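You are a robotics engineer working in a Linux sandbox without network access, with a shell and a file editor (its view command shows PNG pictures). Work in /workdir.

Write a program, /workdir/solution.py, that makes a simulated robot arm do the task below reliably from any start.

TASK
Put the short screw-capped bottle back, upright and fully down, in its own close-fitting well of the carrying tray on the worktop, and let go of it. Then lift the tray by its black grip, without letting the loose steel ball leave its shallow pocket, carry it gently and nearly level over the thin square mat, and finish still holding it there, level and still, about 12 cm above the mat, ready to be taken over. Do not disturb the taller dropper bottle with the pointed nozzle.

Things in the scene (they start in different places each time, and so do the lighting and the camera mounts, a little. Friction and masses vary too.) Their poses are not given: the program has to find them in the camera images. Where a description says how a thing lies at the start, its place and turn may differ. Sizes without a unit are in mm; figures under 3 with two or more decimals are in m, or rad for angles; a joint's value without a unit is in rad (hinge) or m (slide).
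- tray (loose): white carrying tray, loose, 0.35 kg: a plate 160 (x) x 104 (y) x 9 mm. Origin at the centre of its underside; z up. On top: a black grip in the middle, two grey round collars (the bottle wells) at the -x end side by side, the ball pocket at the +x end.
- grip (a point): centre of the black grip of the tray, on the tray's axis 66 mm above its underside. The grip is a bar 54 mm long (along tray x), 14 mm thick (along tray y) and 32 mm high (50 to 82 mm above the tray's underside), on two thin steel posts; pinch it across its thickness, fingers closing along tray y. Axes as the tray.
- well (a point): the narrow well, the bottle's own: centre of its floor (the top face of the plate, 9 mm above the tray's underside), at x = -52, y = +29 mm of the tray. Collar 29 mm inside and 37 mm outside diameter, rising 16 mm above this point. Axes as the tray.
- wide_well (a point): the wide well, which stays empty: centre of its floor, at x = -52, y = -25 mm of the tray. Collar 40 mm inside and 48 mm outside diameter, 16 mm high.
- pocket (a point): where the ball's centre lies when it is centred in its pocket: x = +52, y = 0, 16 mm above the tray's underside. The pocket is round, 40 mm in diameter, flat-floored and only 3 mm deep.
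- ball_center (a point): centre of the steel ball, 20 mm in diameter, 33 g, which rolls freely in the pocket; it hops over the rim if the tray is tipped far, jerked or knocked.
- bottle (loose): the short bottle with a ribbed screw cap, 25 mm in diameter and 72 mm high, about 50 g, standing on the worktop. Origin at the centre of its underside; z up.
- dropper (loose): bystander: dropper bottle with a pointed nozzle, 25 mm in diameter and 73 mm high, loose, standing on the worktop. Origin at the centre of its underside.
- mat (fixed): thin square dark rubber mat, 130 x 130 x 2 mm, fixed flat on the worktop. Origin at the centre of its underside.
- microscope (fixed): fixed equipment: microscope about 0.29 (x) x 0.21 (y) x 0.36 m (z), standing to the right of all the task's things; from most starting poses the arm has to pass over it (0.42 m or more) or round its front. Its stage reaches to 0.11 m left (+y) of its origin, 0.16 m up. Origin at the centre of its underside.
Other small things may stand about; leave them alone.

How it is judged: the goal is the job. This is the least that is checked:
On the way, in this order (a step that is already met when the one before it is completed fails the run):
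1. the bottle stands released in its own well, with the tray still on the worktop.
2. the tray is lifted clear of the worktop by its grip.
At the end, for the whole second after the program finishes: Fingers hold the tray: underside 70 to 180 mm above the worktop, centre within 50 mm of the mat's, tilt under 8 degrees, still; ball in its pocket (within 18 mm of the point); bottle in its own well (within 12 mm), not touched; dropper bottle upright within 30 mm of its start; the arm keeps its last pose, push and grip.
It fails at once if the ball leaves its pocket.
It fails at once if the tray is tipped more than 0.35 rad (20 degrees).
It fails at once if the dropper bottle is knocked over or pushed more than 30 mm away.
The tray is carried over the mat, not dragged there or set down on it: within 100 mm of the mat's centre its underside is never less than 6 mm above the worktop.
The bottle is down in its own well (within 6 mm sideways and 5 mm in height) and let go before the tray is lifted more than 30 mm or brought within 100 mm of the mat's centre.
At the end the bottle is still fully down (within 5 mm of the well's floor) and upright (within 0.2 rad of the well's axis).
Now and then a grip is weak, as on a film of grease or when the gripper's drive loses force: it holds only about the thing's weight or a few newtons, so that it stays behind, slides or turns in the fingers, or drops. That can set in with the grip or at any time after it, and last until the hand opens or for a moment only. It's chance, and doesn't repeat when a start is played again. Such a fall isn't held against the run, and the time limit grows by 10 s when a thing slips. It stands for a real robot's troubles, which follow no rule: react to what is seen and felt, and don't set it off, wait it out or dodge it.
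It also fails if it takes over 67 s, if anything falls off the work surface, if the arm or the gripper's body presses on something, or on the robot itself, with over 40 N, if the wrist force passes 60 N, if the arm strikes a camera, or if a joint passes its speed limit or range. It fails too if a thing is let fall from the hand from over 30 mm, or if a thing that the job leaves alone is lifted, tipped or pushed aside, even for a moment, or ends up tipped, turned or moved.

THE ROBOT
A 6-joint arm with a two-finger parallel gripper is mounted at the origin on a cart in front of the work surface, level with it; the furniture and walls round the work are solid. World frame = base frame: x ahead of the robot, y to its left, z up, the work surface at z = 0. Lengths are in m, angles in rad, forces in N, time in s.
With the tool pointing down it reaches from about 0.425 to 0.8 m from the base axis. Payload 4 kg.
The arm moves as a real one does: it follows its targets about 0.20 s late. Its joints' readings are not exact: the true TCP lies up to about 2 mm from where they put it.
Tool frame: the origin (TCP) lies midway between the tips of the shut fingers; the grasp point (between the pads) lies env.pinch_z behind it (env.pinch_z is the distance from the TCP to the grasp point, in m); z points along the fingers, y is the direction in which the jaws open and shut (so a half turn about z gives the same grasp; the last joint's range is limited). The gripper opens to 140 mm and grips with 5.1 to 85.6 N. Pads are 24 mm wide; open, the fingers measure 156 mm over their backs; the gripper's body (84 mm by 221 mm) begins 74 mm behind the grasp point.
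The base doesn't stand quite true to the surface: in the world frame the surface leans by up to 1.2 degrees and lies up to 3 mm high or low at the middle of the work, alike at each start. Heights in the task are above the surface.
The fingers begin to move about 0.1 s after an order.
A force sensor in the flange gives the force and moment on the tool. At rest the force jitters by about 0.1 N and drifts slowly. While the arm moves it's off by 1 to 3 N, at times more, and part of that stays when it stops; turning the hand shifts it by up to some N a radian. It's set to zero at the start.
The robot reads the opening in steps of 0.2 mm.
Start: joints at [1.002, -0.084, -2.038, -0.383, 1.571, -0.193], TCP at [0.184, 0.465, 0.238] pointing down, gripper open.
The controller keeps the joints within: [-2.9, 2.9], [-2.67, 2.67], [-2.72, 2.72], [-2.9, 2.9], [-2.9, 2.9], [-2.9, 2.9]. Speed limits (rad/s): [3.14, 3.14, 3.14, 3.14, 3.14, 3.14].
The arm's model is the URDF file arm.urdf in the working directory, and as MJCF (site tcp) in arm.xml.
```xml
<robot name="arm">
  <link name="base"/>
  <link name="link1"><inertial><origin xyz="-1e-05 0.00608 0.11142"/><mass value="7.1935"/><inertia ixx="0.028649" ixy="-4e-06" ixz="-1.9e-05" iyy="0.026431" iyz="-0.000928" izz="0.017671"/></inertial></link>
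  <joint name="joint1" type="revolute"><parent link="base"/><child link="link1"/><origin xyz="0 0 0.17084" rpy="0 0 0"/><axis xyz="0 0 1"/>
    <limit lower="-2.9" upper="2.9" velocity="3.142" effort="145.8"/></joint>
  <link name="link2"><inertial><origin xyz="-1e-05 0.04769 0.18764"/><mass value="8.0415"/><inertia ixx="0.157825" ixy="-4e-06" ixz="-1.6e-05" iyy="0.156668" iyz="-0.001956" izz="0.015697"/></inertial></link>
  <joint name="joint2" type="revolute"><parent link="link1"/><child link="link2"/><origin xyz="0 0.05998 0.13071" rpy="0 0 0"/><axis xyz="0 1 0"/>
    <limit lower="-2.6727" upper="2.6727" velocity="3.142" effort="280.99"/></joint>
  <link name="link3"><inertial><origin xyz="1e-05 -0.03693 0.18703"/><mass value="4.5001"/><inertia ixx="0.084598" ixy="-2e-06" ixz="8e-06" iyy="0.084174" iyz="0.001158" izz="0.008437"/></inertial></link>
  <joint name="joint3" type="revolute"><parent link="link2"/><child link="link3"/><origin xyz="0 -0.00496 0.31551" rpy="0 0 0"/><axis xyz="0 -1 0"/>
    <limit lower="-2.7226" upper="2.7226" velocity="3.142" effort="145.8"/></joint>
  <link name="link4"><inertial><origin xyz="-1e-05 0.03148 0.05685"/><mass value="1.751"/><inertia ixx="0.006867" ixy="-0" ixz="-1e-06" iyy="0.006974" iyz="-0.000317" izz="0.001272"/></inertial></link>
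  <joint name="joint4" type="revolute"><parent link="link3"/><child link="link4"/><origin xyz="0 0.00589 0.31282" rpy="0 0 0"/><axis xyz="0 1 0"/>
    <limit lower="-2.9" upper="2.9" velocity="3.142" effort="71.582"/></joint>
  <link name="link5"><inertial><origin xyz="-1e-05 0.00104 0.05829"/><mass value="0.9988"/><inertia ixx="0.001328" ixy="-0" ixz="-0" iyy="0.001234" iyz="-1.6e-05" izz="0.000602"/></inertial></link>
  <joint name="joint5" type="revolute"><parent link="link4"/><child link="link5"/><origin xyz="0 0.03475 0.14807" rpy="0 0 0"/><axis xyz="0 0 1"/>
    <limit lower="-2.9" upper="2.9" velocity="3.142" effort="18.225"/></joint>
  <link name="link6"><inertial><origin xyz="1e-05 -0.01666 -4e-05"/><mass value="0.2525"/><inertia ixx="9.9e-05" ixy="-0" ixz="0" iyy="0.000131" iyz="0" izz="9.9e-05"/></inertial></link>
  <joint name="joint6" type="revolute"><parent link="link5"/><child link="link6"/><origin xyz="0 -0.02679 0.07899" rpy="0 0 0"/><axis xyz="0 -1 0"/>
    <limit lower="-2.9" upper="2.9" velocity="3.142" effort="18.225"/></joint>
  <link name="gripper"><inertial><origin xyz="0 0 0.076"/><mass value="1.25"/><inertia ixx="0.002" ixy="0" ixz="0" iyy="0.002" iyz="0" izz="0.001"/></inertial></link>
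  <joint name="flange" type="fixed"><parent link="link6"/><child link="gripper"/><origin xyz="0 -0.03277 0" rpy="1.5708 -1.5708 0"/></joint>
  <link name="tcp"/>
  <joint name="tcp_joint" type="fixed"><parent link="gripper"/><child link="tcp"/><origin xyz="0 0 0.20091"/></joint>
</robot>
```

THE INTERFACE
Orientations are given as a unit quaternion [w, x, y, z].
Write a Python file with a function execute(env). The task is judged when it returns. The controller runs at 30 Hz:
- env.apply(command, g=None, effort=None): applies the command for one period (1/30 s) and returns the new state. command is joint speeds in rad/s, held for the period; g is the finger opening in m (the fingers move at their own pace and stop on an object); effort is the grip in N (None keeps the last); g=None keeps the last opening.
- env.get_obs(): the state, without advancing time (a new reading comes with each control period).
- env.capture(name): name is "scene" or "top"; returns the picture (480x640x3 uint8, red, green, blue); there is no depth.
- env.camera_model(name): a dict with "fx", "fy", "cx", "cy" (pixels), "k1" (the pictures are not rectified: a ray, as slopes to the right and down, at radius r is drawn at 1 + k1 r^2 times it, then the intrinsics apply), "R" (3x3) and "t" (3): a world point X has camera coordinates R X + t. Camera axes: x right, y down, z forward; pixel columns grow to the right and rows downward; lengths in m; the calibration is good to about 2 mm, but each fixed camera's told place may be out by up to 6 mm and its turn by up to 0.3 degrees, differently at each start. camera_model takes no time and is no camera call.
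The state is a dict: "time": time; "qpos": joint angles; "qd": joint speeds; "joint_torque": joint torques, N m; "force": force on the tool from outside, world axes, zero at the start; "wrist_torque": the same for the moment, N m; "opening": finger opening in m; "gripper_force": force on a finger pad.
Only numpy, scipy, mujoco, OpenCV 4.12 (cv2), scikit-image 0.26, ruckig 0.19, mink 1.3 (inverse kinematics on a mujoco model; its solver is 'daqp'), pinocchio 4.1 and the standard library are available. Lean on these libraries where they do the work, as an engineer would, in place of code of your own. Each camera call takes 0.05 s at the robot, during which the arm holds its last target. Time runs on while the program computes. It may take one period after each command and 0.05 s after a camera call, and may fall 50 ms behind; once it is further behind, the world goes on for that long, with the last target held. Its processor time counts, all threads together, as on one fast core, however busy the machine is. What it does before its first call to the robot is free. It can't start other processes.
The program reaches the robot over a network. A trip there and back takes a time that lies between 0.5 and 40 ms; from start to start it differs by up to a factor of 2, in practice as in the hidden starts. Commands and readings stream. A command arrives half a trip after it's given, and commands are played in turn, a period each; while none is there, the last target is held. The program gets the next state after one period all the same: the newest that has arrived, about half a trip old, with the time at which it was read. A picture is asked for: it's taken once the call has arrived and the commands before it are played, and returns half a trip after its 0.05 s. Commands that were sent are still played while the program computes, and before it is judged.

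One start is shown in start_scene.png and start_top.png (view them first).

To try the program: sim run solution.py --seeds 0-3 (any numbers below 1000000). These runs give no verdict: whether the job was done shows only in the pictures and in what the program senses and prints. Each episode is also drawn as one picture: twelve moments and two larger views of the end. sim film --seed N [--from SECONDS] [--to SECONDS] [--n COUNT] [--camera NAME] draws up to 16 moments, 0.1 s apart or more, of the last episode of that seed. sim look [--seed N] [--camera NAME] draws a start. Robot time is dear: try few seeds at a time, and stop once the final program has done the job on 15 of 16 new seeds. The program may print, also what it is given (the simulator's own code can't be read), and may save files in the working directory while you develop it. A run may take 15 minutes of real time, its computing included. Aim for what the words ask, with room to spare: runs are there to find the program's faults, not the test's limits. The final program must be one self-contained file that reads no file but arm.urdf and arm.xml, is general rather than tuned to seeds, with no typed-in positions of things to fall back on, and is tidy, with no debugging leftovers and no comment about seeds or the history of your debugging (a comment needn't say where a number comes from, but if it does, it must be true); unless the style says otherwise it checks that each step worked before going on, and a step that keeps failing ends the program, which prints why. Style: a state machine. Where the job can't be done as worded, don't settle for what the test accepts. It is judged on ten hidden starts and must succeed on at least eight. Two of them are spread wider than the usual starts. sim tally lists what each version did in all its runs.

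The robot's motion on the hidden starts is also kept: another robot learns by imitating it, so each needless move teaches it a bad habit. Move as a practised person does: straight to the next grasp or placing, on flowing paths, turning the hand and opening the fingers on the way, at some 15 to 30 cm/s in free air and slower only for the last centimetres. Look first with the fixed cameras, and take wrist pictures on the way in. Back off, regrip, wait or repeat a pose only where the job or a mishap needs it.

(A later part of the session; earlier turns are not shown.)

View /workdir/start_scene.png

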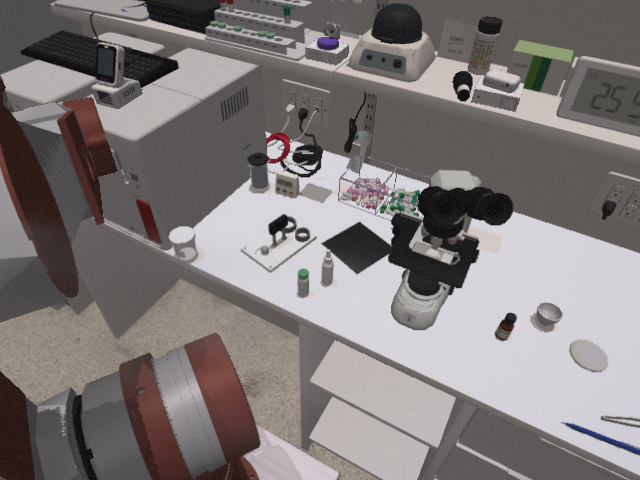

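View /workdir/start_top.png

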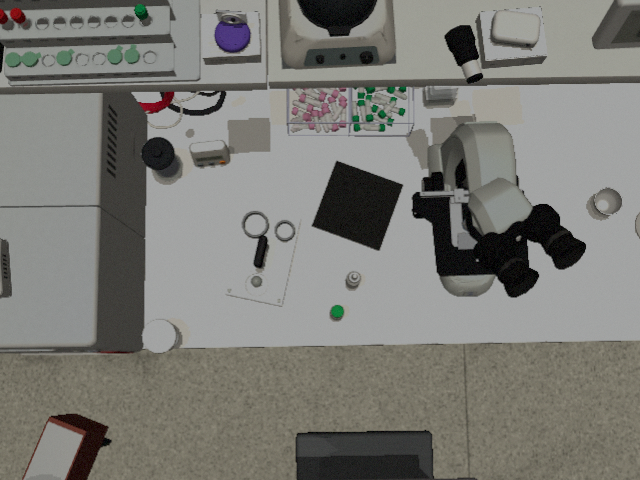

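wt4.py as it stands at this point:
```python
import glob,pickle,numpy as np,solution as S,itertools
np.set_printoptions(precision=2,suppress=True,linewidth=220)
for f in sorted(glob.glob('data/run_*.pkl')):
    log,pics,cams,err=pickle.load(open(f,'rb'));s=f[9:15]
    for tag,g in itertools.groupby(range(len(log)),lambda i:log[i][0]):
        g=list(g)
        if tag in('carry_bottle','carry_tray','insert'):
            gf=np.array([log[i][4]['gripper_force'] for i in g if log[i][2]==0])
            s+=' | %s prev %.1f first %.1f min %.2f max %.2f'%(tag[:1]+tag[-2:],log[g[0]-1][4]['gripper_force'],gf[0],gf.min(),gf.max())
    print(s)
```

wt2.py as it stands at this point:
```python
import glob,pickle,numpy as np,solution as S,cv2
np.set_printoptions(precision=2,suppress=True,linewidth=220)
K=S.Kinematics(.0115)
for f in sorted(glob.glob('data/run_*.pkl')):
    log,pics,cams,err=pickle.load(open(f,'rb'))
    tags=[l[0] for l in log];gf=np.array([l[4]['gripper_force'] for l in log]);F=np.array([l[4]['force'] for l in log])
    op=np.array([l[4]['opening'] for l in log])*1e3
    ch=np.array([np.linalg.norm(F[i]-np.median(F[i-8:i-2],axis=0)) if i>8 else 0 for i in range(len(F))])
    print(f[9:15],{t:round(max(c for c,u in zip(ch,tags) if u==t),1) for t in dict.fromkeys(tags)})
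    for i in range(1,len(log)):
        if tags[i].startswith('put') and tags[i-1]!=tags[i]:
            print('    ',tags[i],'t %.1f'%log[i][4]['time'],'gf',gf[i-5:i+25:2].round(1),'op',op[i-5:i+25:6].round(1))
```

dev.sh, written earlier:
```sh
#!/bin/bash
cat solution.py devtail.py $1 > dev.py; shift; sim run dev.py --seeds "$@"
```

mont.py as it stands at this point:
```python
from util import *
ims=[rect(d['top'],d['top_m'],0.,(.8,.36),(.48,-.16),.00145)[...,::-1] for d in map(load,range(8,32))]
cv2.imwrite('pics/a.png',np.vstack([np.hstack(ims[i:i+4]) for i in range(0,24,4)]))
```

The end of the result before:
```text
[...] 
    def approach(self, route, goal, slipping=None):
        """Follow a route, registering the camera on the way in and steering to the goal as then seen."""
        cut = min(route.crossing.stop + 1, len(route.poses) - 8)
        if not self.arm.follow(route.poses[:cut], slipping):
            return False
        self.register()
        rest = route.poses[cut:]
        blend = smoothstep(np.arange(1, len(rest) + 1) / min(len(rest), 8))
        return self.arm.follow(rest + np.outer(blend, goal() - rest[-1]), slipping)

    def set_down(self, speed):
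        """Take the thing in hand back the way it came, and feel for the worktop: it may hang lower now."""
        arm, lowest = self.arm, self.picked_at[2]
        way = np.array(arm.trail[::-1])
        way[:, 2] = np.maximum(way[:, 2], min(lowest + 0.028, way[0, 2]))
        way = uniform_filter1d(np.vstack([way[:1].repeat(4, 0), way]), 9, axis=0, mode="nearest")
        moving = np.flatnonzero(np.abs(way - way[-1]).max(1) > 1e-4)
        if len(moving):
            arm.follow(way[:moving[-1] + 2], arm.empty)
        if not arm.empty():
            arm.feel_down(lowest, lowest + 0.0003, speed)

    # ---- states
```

```bash
cd /workdir && export OMP_NUM_THREADS=1; cat > fin.py <<'E'
import re,cv2,numpy as np
ims=[]
for s,f in re.findall(r'seed (\d+) drawn, picture: (\S+)',open('out.txt').read()):
    im=cv2.imread(f)
    a=cv2.resize(im[760:1010,120:440],None,fx=1.5,fy=1.5,interpolation=cv2.INTER_CUBIC);b=cv2.resize(im[800:975,770:1010],(514,375),interpolation=cv2.INTER_CUBIC)
    ims.append(np.hstack([a,b]));cv2.putText(ims[-1],s,(5,20),0,.7,(0,255,255),2)
if len(ims)%2: ims.append(ims[0]*0)
cv2.imwrite('pics/a.png',np.vstack([np.hstack(ims[i:i+2]) for i in range(0,len(ims),2)]))
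E
sim run solution.py --seeds 104-109 | tee out.txt; python fin.py
```

View /workdir/pics/a.png

```text
seed 104: ran (15.57 s, 0.25 s of it while the program computed)
  peaks (forces smoothed over 0.04 s; joint_speed as a share of its limit): {'wrist_N': 6.16, 'joint_speed': 0.61}
  printed:
    The tray is held over the mat, with the bottle in its well.
seed 105: ran (15.62 s, 0.16 s of it while the program computed)
  peaks (forces smoothed over 0.04 s; joint_speed as a share of its limit): {'wrist_N': 6.2, 'joint_speed': 0.25}
  printed:
    3.6 s: the bottle is not held firmly; will put the bottle down for a new grip
    The tray is held over the mat, with the bottle in its well.
seed 106: ran (16.32 s, 0.17 s of it while the program computed)
  peaks (forces smoothed over 0.04 s; joint_speed as a share of its limit): {'wrist_N': 4.88, 'joint_speed': 0.49}
  printed:
    The tray is held over the mat, with the bottle in its well.
seed 107: ran (18.7 s, 0.18 s of it while the program computed)
  peaks (forces smoothed over 0.04 s; joint_speed as a share of its limit): {'wrist_N': 6.27, 'joint_speed': 0.2}
  printed:
    9.6 s: the tray is not held firmly; will put the tray down for a new grip
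    11.2 s: the tray is not held firmly; will put the tray down for a new grip
    12.4 s: the tray is not held firmly; will put the tray down for a new grip
    The tray is held over the mat, with the bottle in its well.
seed 108: ran (13.11 s, 0.16 s of it while the program computed)
  peaks (forces smoothed over 0.04 s; joint_speed as a share of its limit): {'wrist_N': 5.94, 'joint_speed': 0.28}
  printed:
    The tray is held over the mat, with the bottle in its well.
seed 109: ran (15.52 s, 0.14 s of it while the program computed)
  peaks (forces smoothed over 0.04 s; joint_speed as a share of its limit): {'wrist_N': 5.06, 'joint_speed': 0.34}
  printed:
    9.5 s: the tray is not held firmly; will put the tray down for a new grip
    The tray is held over the mat, with the bottle in its well.
seed 104 drawn, picture: /workdir/pics/film_93_104.png
seed 105 drawn, picture: /workdir/pics/film_93_105.png
seed 106 drawn, picture: /workdir/pics/film_93_106.png
seed 107 drawn, picture: /workdir/pics/film_93_107.png
seed 108 drawn, picture: /workdir/pics/film_93_108.png
seed 109 drawn, picture: /workdir/pics/film_93_109.png
6 run
```

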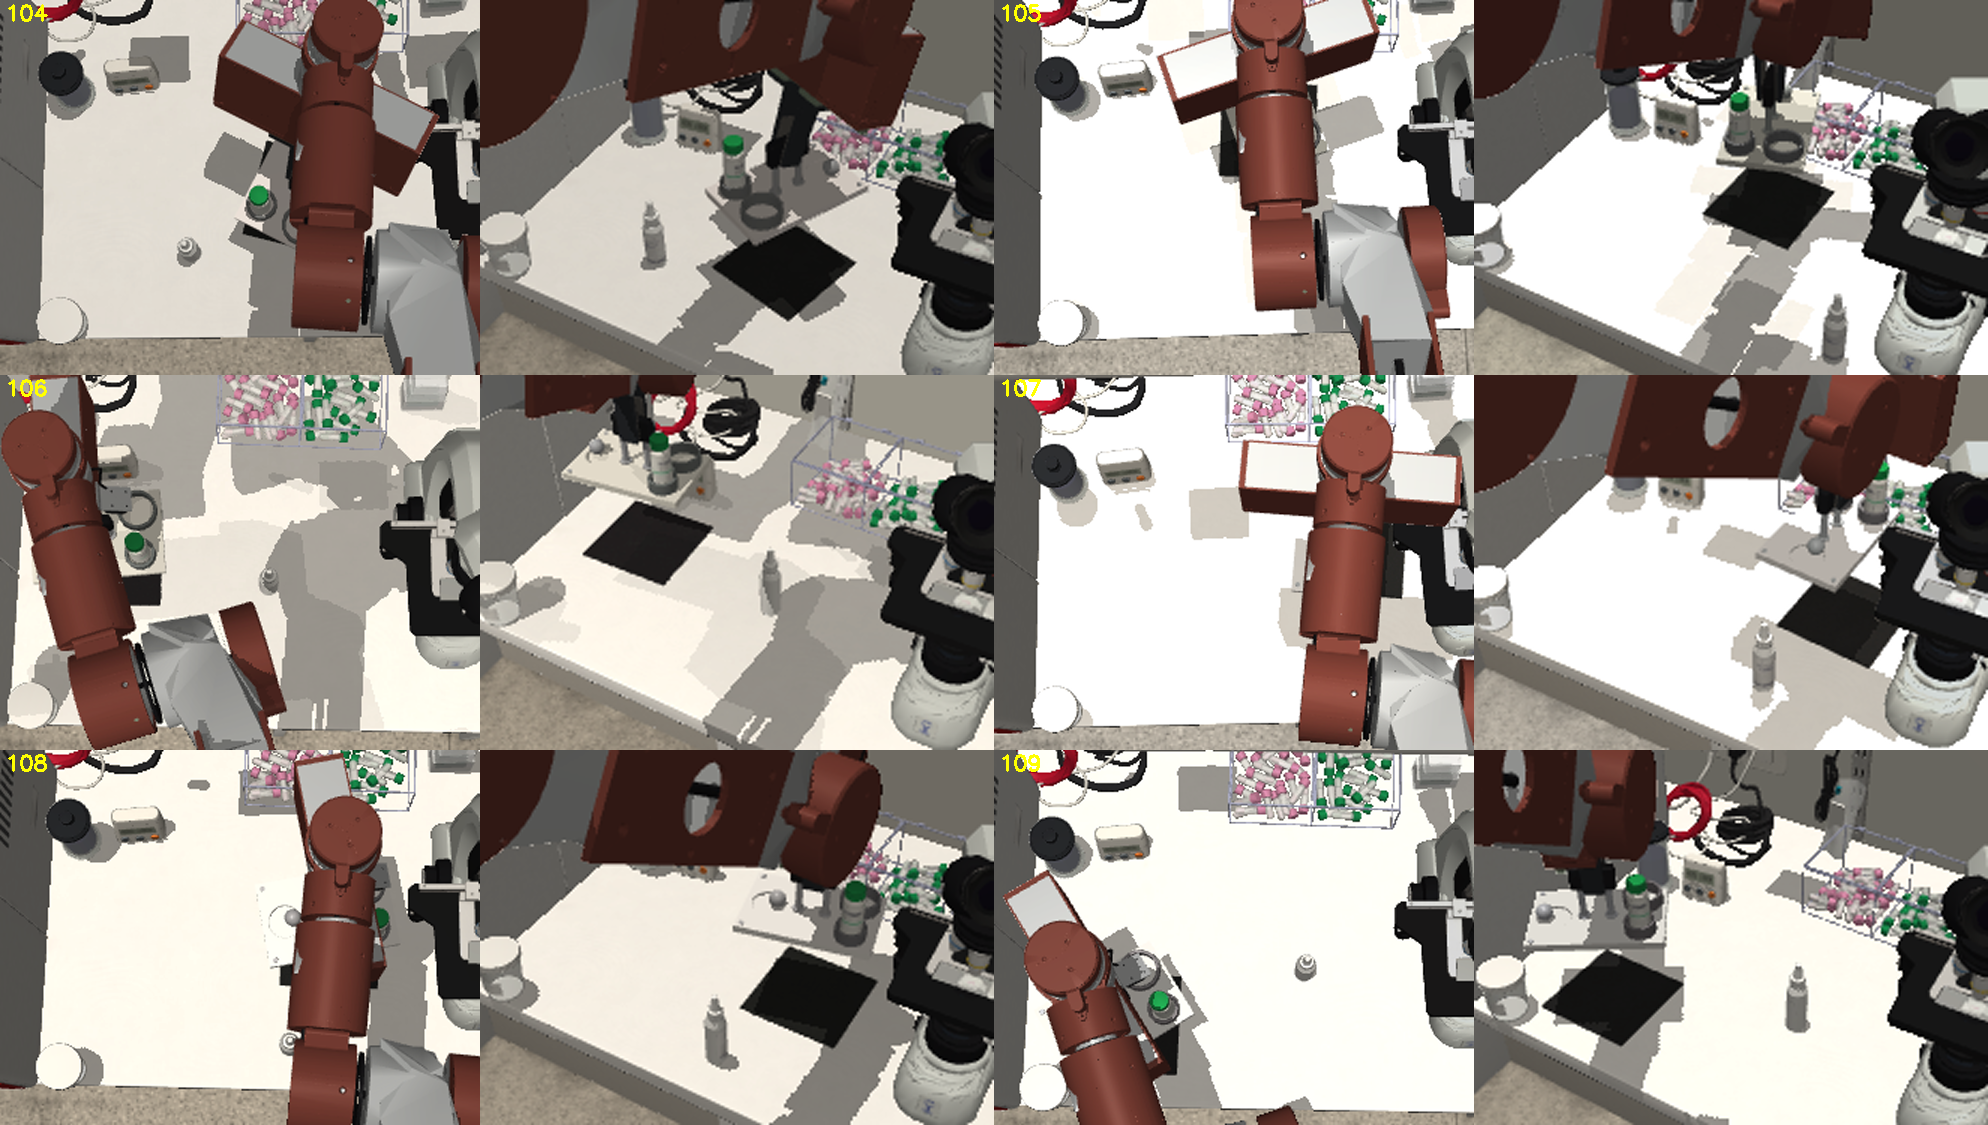

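```bash
cd /workdir && export OMP_NUM_THREADS=1; ./dev.sh su_plain.py 107,109 | tee out.txt; python wt4.py | grep -E "$(grep -oP 'log \K\w+' out.txt | paste -sd'|')"; python wt2.py | sed 's/np.float64//g' | grep -A3 -E "$(grep -oP 'log \K\w+' out.txt | paste -sd'|')" | cut -c1-230
```

```text
seed 107: ran (14.41 s, 0.18 s of it while the program computed)
  peaks (forces smoothed over 0.04 s; joint_speed as a share of its limit): {'wrist_N': 6.42, 'joint_speed': 0.2}
  printed:
      touch -0.1 width 23.9
    DONE
    look@0.0 reach_bottle@0.1 grip_bottle@3.1 carry_bottle@3.5 insert@5.7 reach_tray@7.3 grip_tray@8.8 carry_tray@9.2
    log daaabd cam [1.89 0.77 0.04 0.04 1.78 1.81] 4
seed 109: ran (14.02 s, 0.17 s of it while the program computed)
  peaks (forces smoothed over 0.04 s; joint_speed as a share of its limit): {'wrist_N': 5.05, 'joint_speed': 0.34}
  printed:
      touch 0.0 width 23.9
    DONE
    look@0.0 reach_bottle@0.1 grip_bottle@3.0 carry_bottle@3.5 insert@5.6 reach_tray@7.1 grip_tray@8.6 carry_tray@9.0
    log 1b0cb6 cam [ 5.37 -0.5  -0.39  2.2   1.81 -0.59] 4
seed 107 drawn, picture: /workdir/pics/film_95_107.png
seed 109 drawn, picture: /workdir/pics/film_95_109.png
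2 run
1b0cb6 | cle prev 16.0 first 16.0 min 16.00 max 16.01 | irt prev 16.0 first 16.0 min 16.00 max 16.00 | cay prev 59.9 first 59.9 min 59.94 max 59.96
daaabd | cle prev 16.0 first 16.0 min 15.98 max 16.01 | irt prev 16.0 first 16.0 min 15.98 max 16.00 | cay prev 60.0 first 60.0 min 59.96 max 59.97
1b0cb6 {'reach_bottle': (3.0), 'grip_bottle': (1.5), 'carry_bottle': (7.0), 'insert': (3.9), 'reach_tray': (2.8), 'grip_tray': (1.9), 'carry_tray': (7.1)}
259c72 {'reach_bottle': (2.7), 'grip_bottle': (1.8), 'carry_bottle': (6.9), 'insert': (4.7), 'reach_tray': (3.3), 'grip_tray': (2.3), 'carry_tray': (8.9)}
25ecdd {'reach_bottle': (3.6), 'grip_bottle': (1.6), 'carry_bottle': (8.4), 'insert': (6.0), 'reach_tray': (4.3), 'grip_tray': (2.1), 'carry_tray': (9.5), 'put_tray_back': (1.5)}
     put_tray_back t 11.1 gf [0. 0. 0. 0. 0. 0. 0. 0. 0. 0. 0. 0. 0. 0. 0.] op [17.   5.   0.4 14.2 46.4]
--
daaabd {'reach_bottle': (3.7), 'grip_bottle': (1.6), 'carry_bottle': (5.7), 'insert': (4.9), 'reach_tray': (3.5), 'grip_tray': (1.7), 'carry_tray': (9.2)}
db1e2b {'reach_bottle': (3.8), 'grip_bottle': (1.9), 'carry_bottle': (7.8), 'insert': (5.4), 'reach_tray': (3.5), 'grip_tray': (3.4), 'carry_tray': (8.2)}
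eabed6 {'reach_bottle': (2.9), 'grip_bottle': (2.1), 'carry_bottle': (8.4), 'insert': (5.9), 'reach_tray': (4.9), 'grip_tray': (1.8), 'carry_tray': (8.0), 'put_tray_back': (2.2), 'step_back': (3.2)}
     put_tray_back t 9.9 gf [0. 0. 0. 0. 0. 0. 0. 0. 0. 0. 0. 0. 0. 0. 0.] op [17.   5.   0.4 14.2 35.5]
```

```bash
cd /workdir && export OMP_NUM_THREADS=1; sim run solution.py --seeds 110-115 | tee out.txt; python fin.py
```

View /workdir/pics/a.png

```text
seed 110: ran (13.39 s, 0.17 s of it while the program computed)
  peaks (forces smoothed over 0.04 s; joint_speed as a share of its limit): {'wrist_N': 6.48, 'joint_speed': 0.36}
  printed:
    The tray is held over the mat, with the bottle in its well.
seed 111: ran (13.63 s, 0.18 s of it while the program computed)
  peaks (forces smoothed over 0.04 s; joint_speed as a share of its limit): {'wrist_N': 5.83, 'joint_speed': 0.2}
  printed:
    The tray is held over the mat, with the bottle in its well.
seed 112: ran (13.72 s, 0.2 s of it while the program computed)
  peaks (forces smoothed over 0.04 s; joint_speed as a share of its limit): {'wrist_N': 5.41, 'joint_speed': 0.28}
  printed:
    The tray is held over the mat, with the bottle in its well.
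seed 113: ran (13.38 s, 0.18 s of it while the program computed)
  peaks (forces smoothed over 0.04 s; joint_speed as a share of its limit): {'wrist_N': 5.81, 'joint_speed': 0.2}
  printed:
    3.5 s: the bottle is not held firmly; will put the bottle down for a new grip
    The tray is held over the mat, with the bottle in its well.
seed 114: ran (13.23 s, 0.15 s of it while the program computed)
  peaks (forces smoothed over 0.04 s; joint_speed as a share of its limit): {'wrist_N': 6.34, 'joint_speed': 0.45}
  printed:
    The tray is held over the mat, with the bottle in its well.
seed 115: ran (13.27 s, 0.16 s of it while the program computed)
  peaks (forces smoothed over 0.04 s; joint_speed as a share of its limit): {'wrist_N': 5.57, 'joint_speed': 0.27}
  printed:
    The tray is held over the mat, with the bottle in its well.
seed 110 drawn, picture: /workdir/pics/film_101_110.png
seed 111 drawn, picture: /workdir/pics/film_101_111.png
seed 112 drawn, picture: /workdir/pics/film_101_112.png
seed 113 drawn, picture: /workdir/pics/film_101_113.png
seed 114 drawn, picture: /workdir/pics/film_101_114.png
seed 115 drawn, picture: /workdir/pics/film_101_115.png
6 run
```

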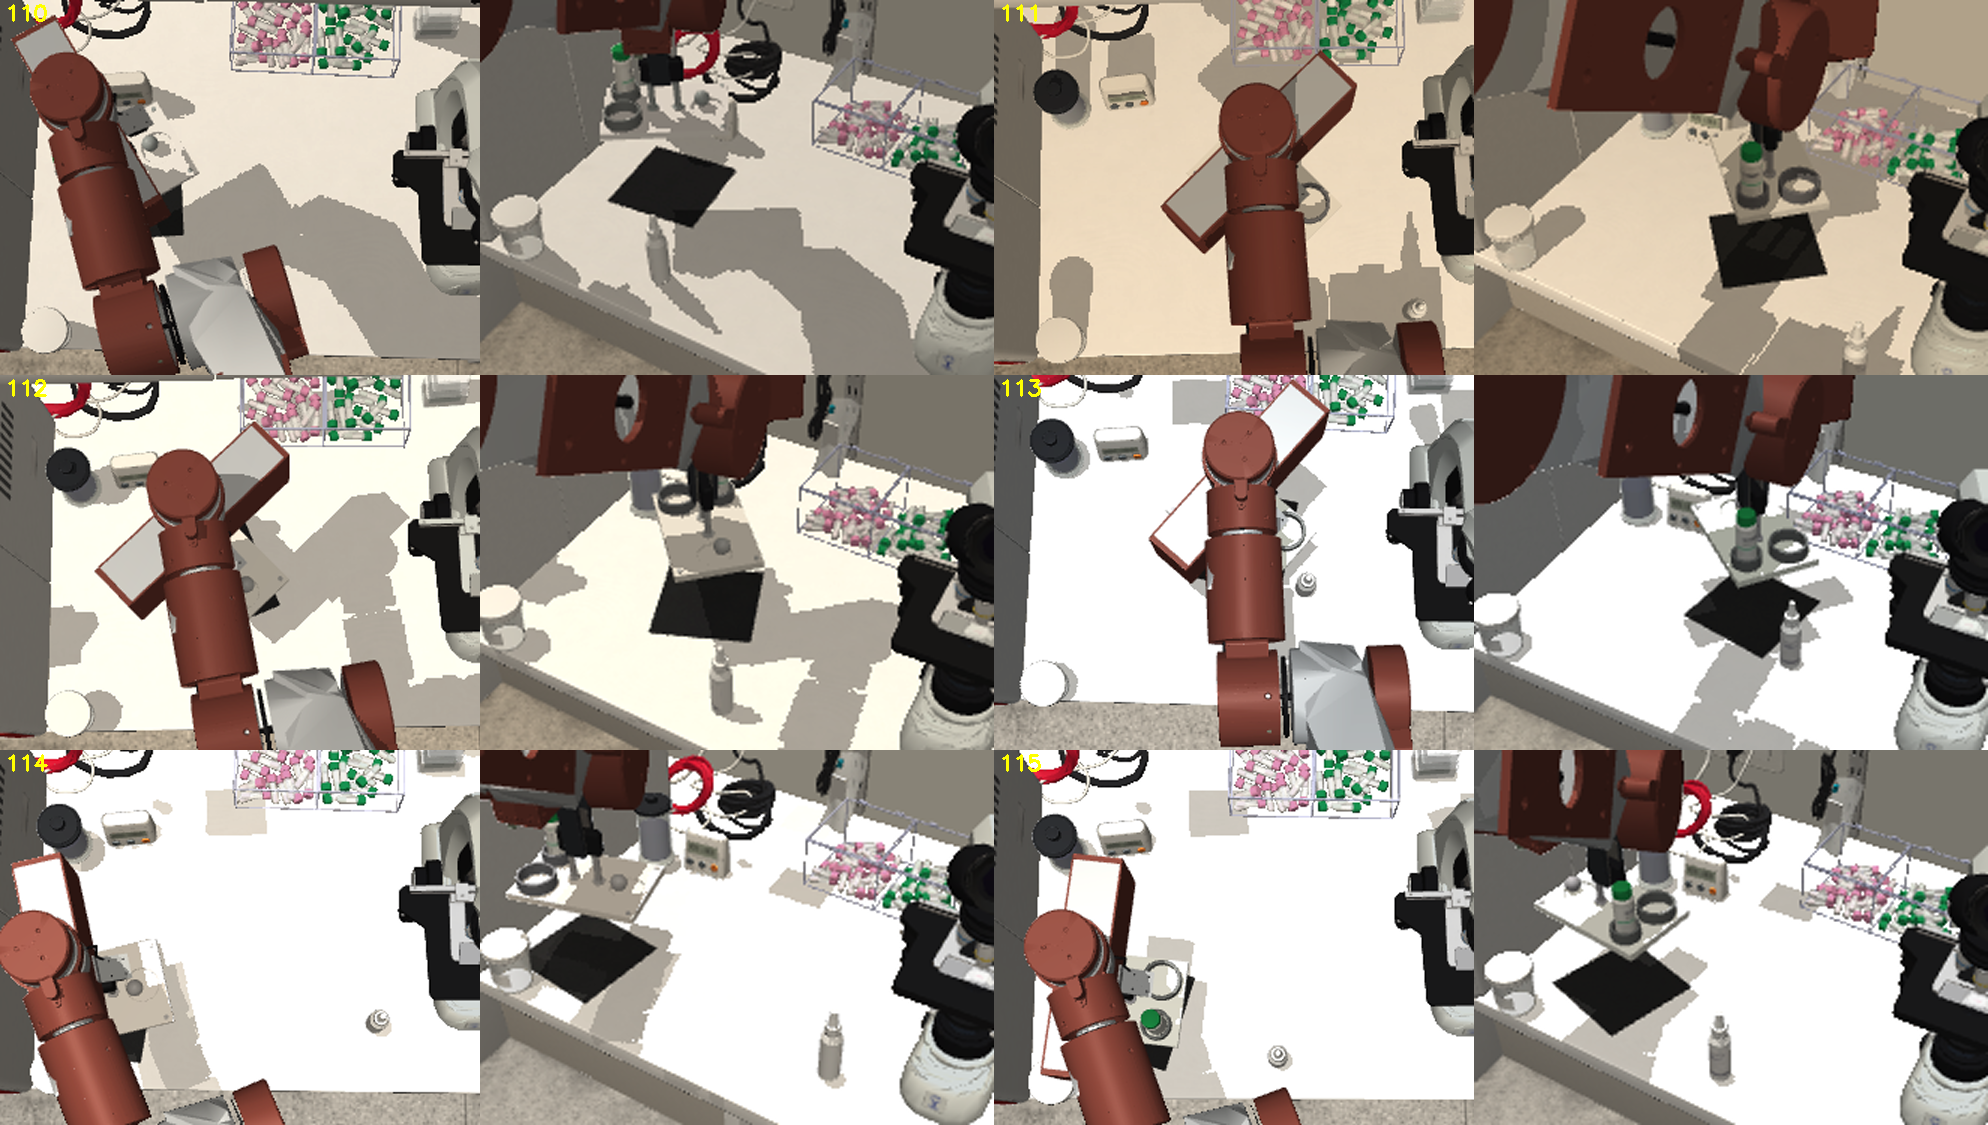

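```bash
cd /workdir && export OMP_NUM_THREADS=1; sim run solution.py --seeds 116-119 | tee out.txt; python fin.py; sim tally | tail -14
```

View /workdir/pics/a.png

```text
seed 116: ran (13.05 s, 0.17 s of it while the program computed)
  peaks (forces smoothed over 0.04 s; joint_speed as a share of its limit): {'wrist_N': 6.16, 'joint_speed': 0.32}
  printed:
    The tray is held over the mat, with the bottle in its well.
seed 117: ran (14.7 s, 0.18 s of it while the program computed)
  peaks (forces smoothed over 0.04 s; joint_speed as a share of its limit): {'wrist_N': 5.34, 'joint_speed': 0.34}
  printed:
    The tray is held over the mat, with the bottle in its well.
seed 118: ran (13.67 s, 0.16 s of it while the program computed)
  peaks (forces smoothed over 0.04 s; joint_speed as a share of its limit): {'wrist_N': 6.59, 'joint_speed': 0.26}
  printed:
    The tray is held over the mat, with the bottle in its well.
seed 119: ran (14.13 s, 0.18 s of it while the program computed)
  peaks (forces smoothed over 0.04 s; joint_speed as a share of its limit): {'wrist_N': 5.02, 'joint_speed': 0.54}
  printed:
    The tray is held over the mat, with the bottle in its well.
seed 116 drawn, picture: /workdir/pics/film_105_116.png
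seed 117 drawn, picture: /workdir/pics/film_105_117.png
seed 118 drawn, picture: /workdir/pics/film_105_118.png
seed 119 drawn, picture: /workdir/pics/film_105_119.png
4 run
versions 1-11: 59 runs
version 12, dev.py: 2 runs, on seeds 7,11; peak wrist force 5 N, highest fall 2 mm, largest shift of a thing to be left alone 0 mm
version 13, dev.py: 2 runs, on seeds 14,16; peak wrist force 6 N, highest fall 0 mm, largest shift of a thing to be left alone 0 mm
version 14, dev.py: 3 runs, on seeds 17-19; peak wrist force 6 N, highest fall 651 mm, largest shift of a thing to be left alone 0 mm
version 15, dev.py: 2 runs, on seeds 17,21; peak wrist force 9 N, highest fall 20 mm, largest shift of a thing to be left alone 0 mm
version 16, dev.py: 3 runs, on seeds 21,23-24; peak wrist force 6 N, highest fall 17 mm, largest shift of a thing to be left alone 0 mm
version 17, dev.py: 2 runs, on seeds 21,24; peak wrist force 6 N, highest fall 0 mm, largest shift of a thing to be left alone 2 mm
version 18, dev.py: 2 runs, on seeds 21,24; peak wrist force 6 N, highest fall 0 mm, largest shift of a thing to be left alone 4 mm
version 19, solution.py: 4 runs, on seeds 100-103; peak wrist force 12 N, highest fall 0 mm, largest shift of a thing to be left alone 0 mm
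version 20, dev.py: 2 runs, on seeds 100,102; peak wrist force 12 N, highest fall 0 mm, largest shift of a thing to be left alone 0 mm
version 21, dev.py: 4 runs, on seeds 7,29,100,102; peak wrist force 6 N, highest fall 0 mm, largest shift of a thing to be left alone 0 mm
version 22, dev.py: 4 runs, on seeds 31,100,107,109; peak wrist force 7 N, highest fall 0 mm, largest shift of a thing to be left alone 0 mm
version 23, solution.py as it stands: 16 runs, on seeds 104-119; peak wrist force 7 N, highest fall 0 mm, largest shift of a thing to be left alone 0 mm
```

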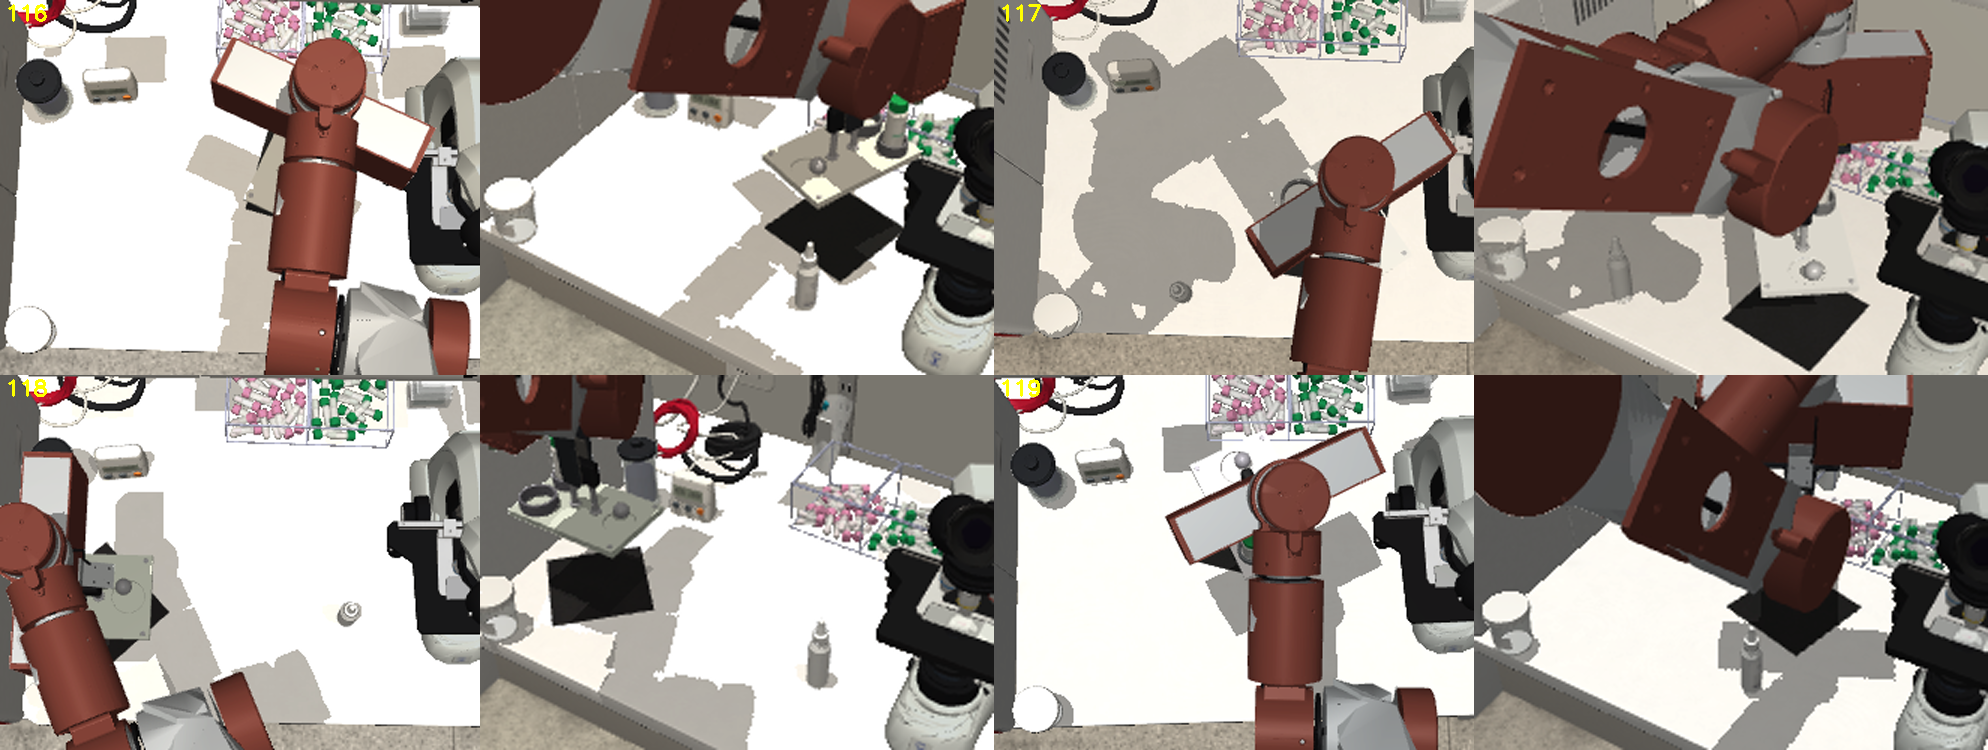

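```bash
cd /workdir && python - <<'E'
import ast,re,collections,builtins
src=open('solution.py').read();t=ast.parse(src);words=collections.Counter(re.findall(r'\w+',src))
print([x for n in ast.walk(t) for x in ([n.name] if isinstance(n,(ast.FunctionDef,ast.ClassDef)) else [n.id] if isinstance(n,ast.Name) else []) if words[x]==1 and not hasattr(builtins,x)])
for f in ast.walk(t):
    if isinstance(f,ast.FunctionDef):
        st={n.id for n in ast.walk(f) if isinstance(n,ast.Name) and isinstance(n.ctx,ast.Store)}|{a.arg for a in f.args.args}
        ld={n.id for n in ast.walk(f) if isinstance(n,ast.Name) and isinstance(n.ctx,ast.Load)}
        if st-ld-{'_'}: print(f.name,st-ld)
E
grep -niE 'seed|debug|pickle|from_file|[^.]open\(|TODO|slide' solution.py; wc -l solution.py
```

```text
['execute', 'reach_bottle', 'grip_bottle', 'carry_bottle', 'leave_bottle', 'insert', 'right_bottle', 'reach_tray', 'grip_tray', 'shift_tray', 'carry_tray', 'put_bottle_back', 'put_tray_back', 'step_back']
26:ARM_SPEC = mujoco.MjSpec.from_file("arm.xml")
42:              ((0.006, 0.026), (-0.2, -0.008), (0.1, 0.156)),     # slide holder
736:    def open(self, width):
1278 solution.py
```

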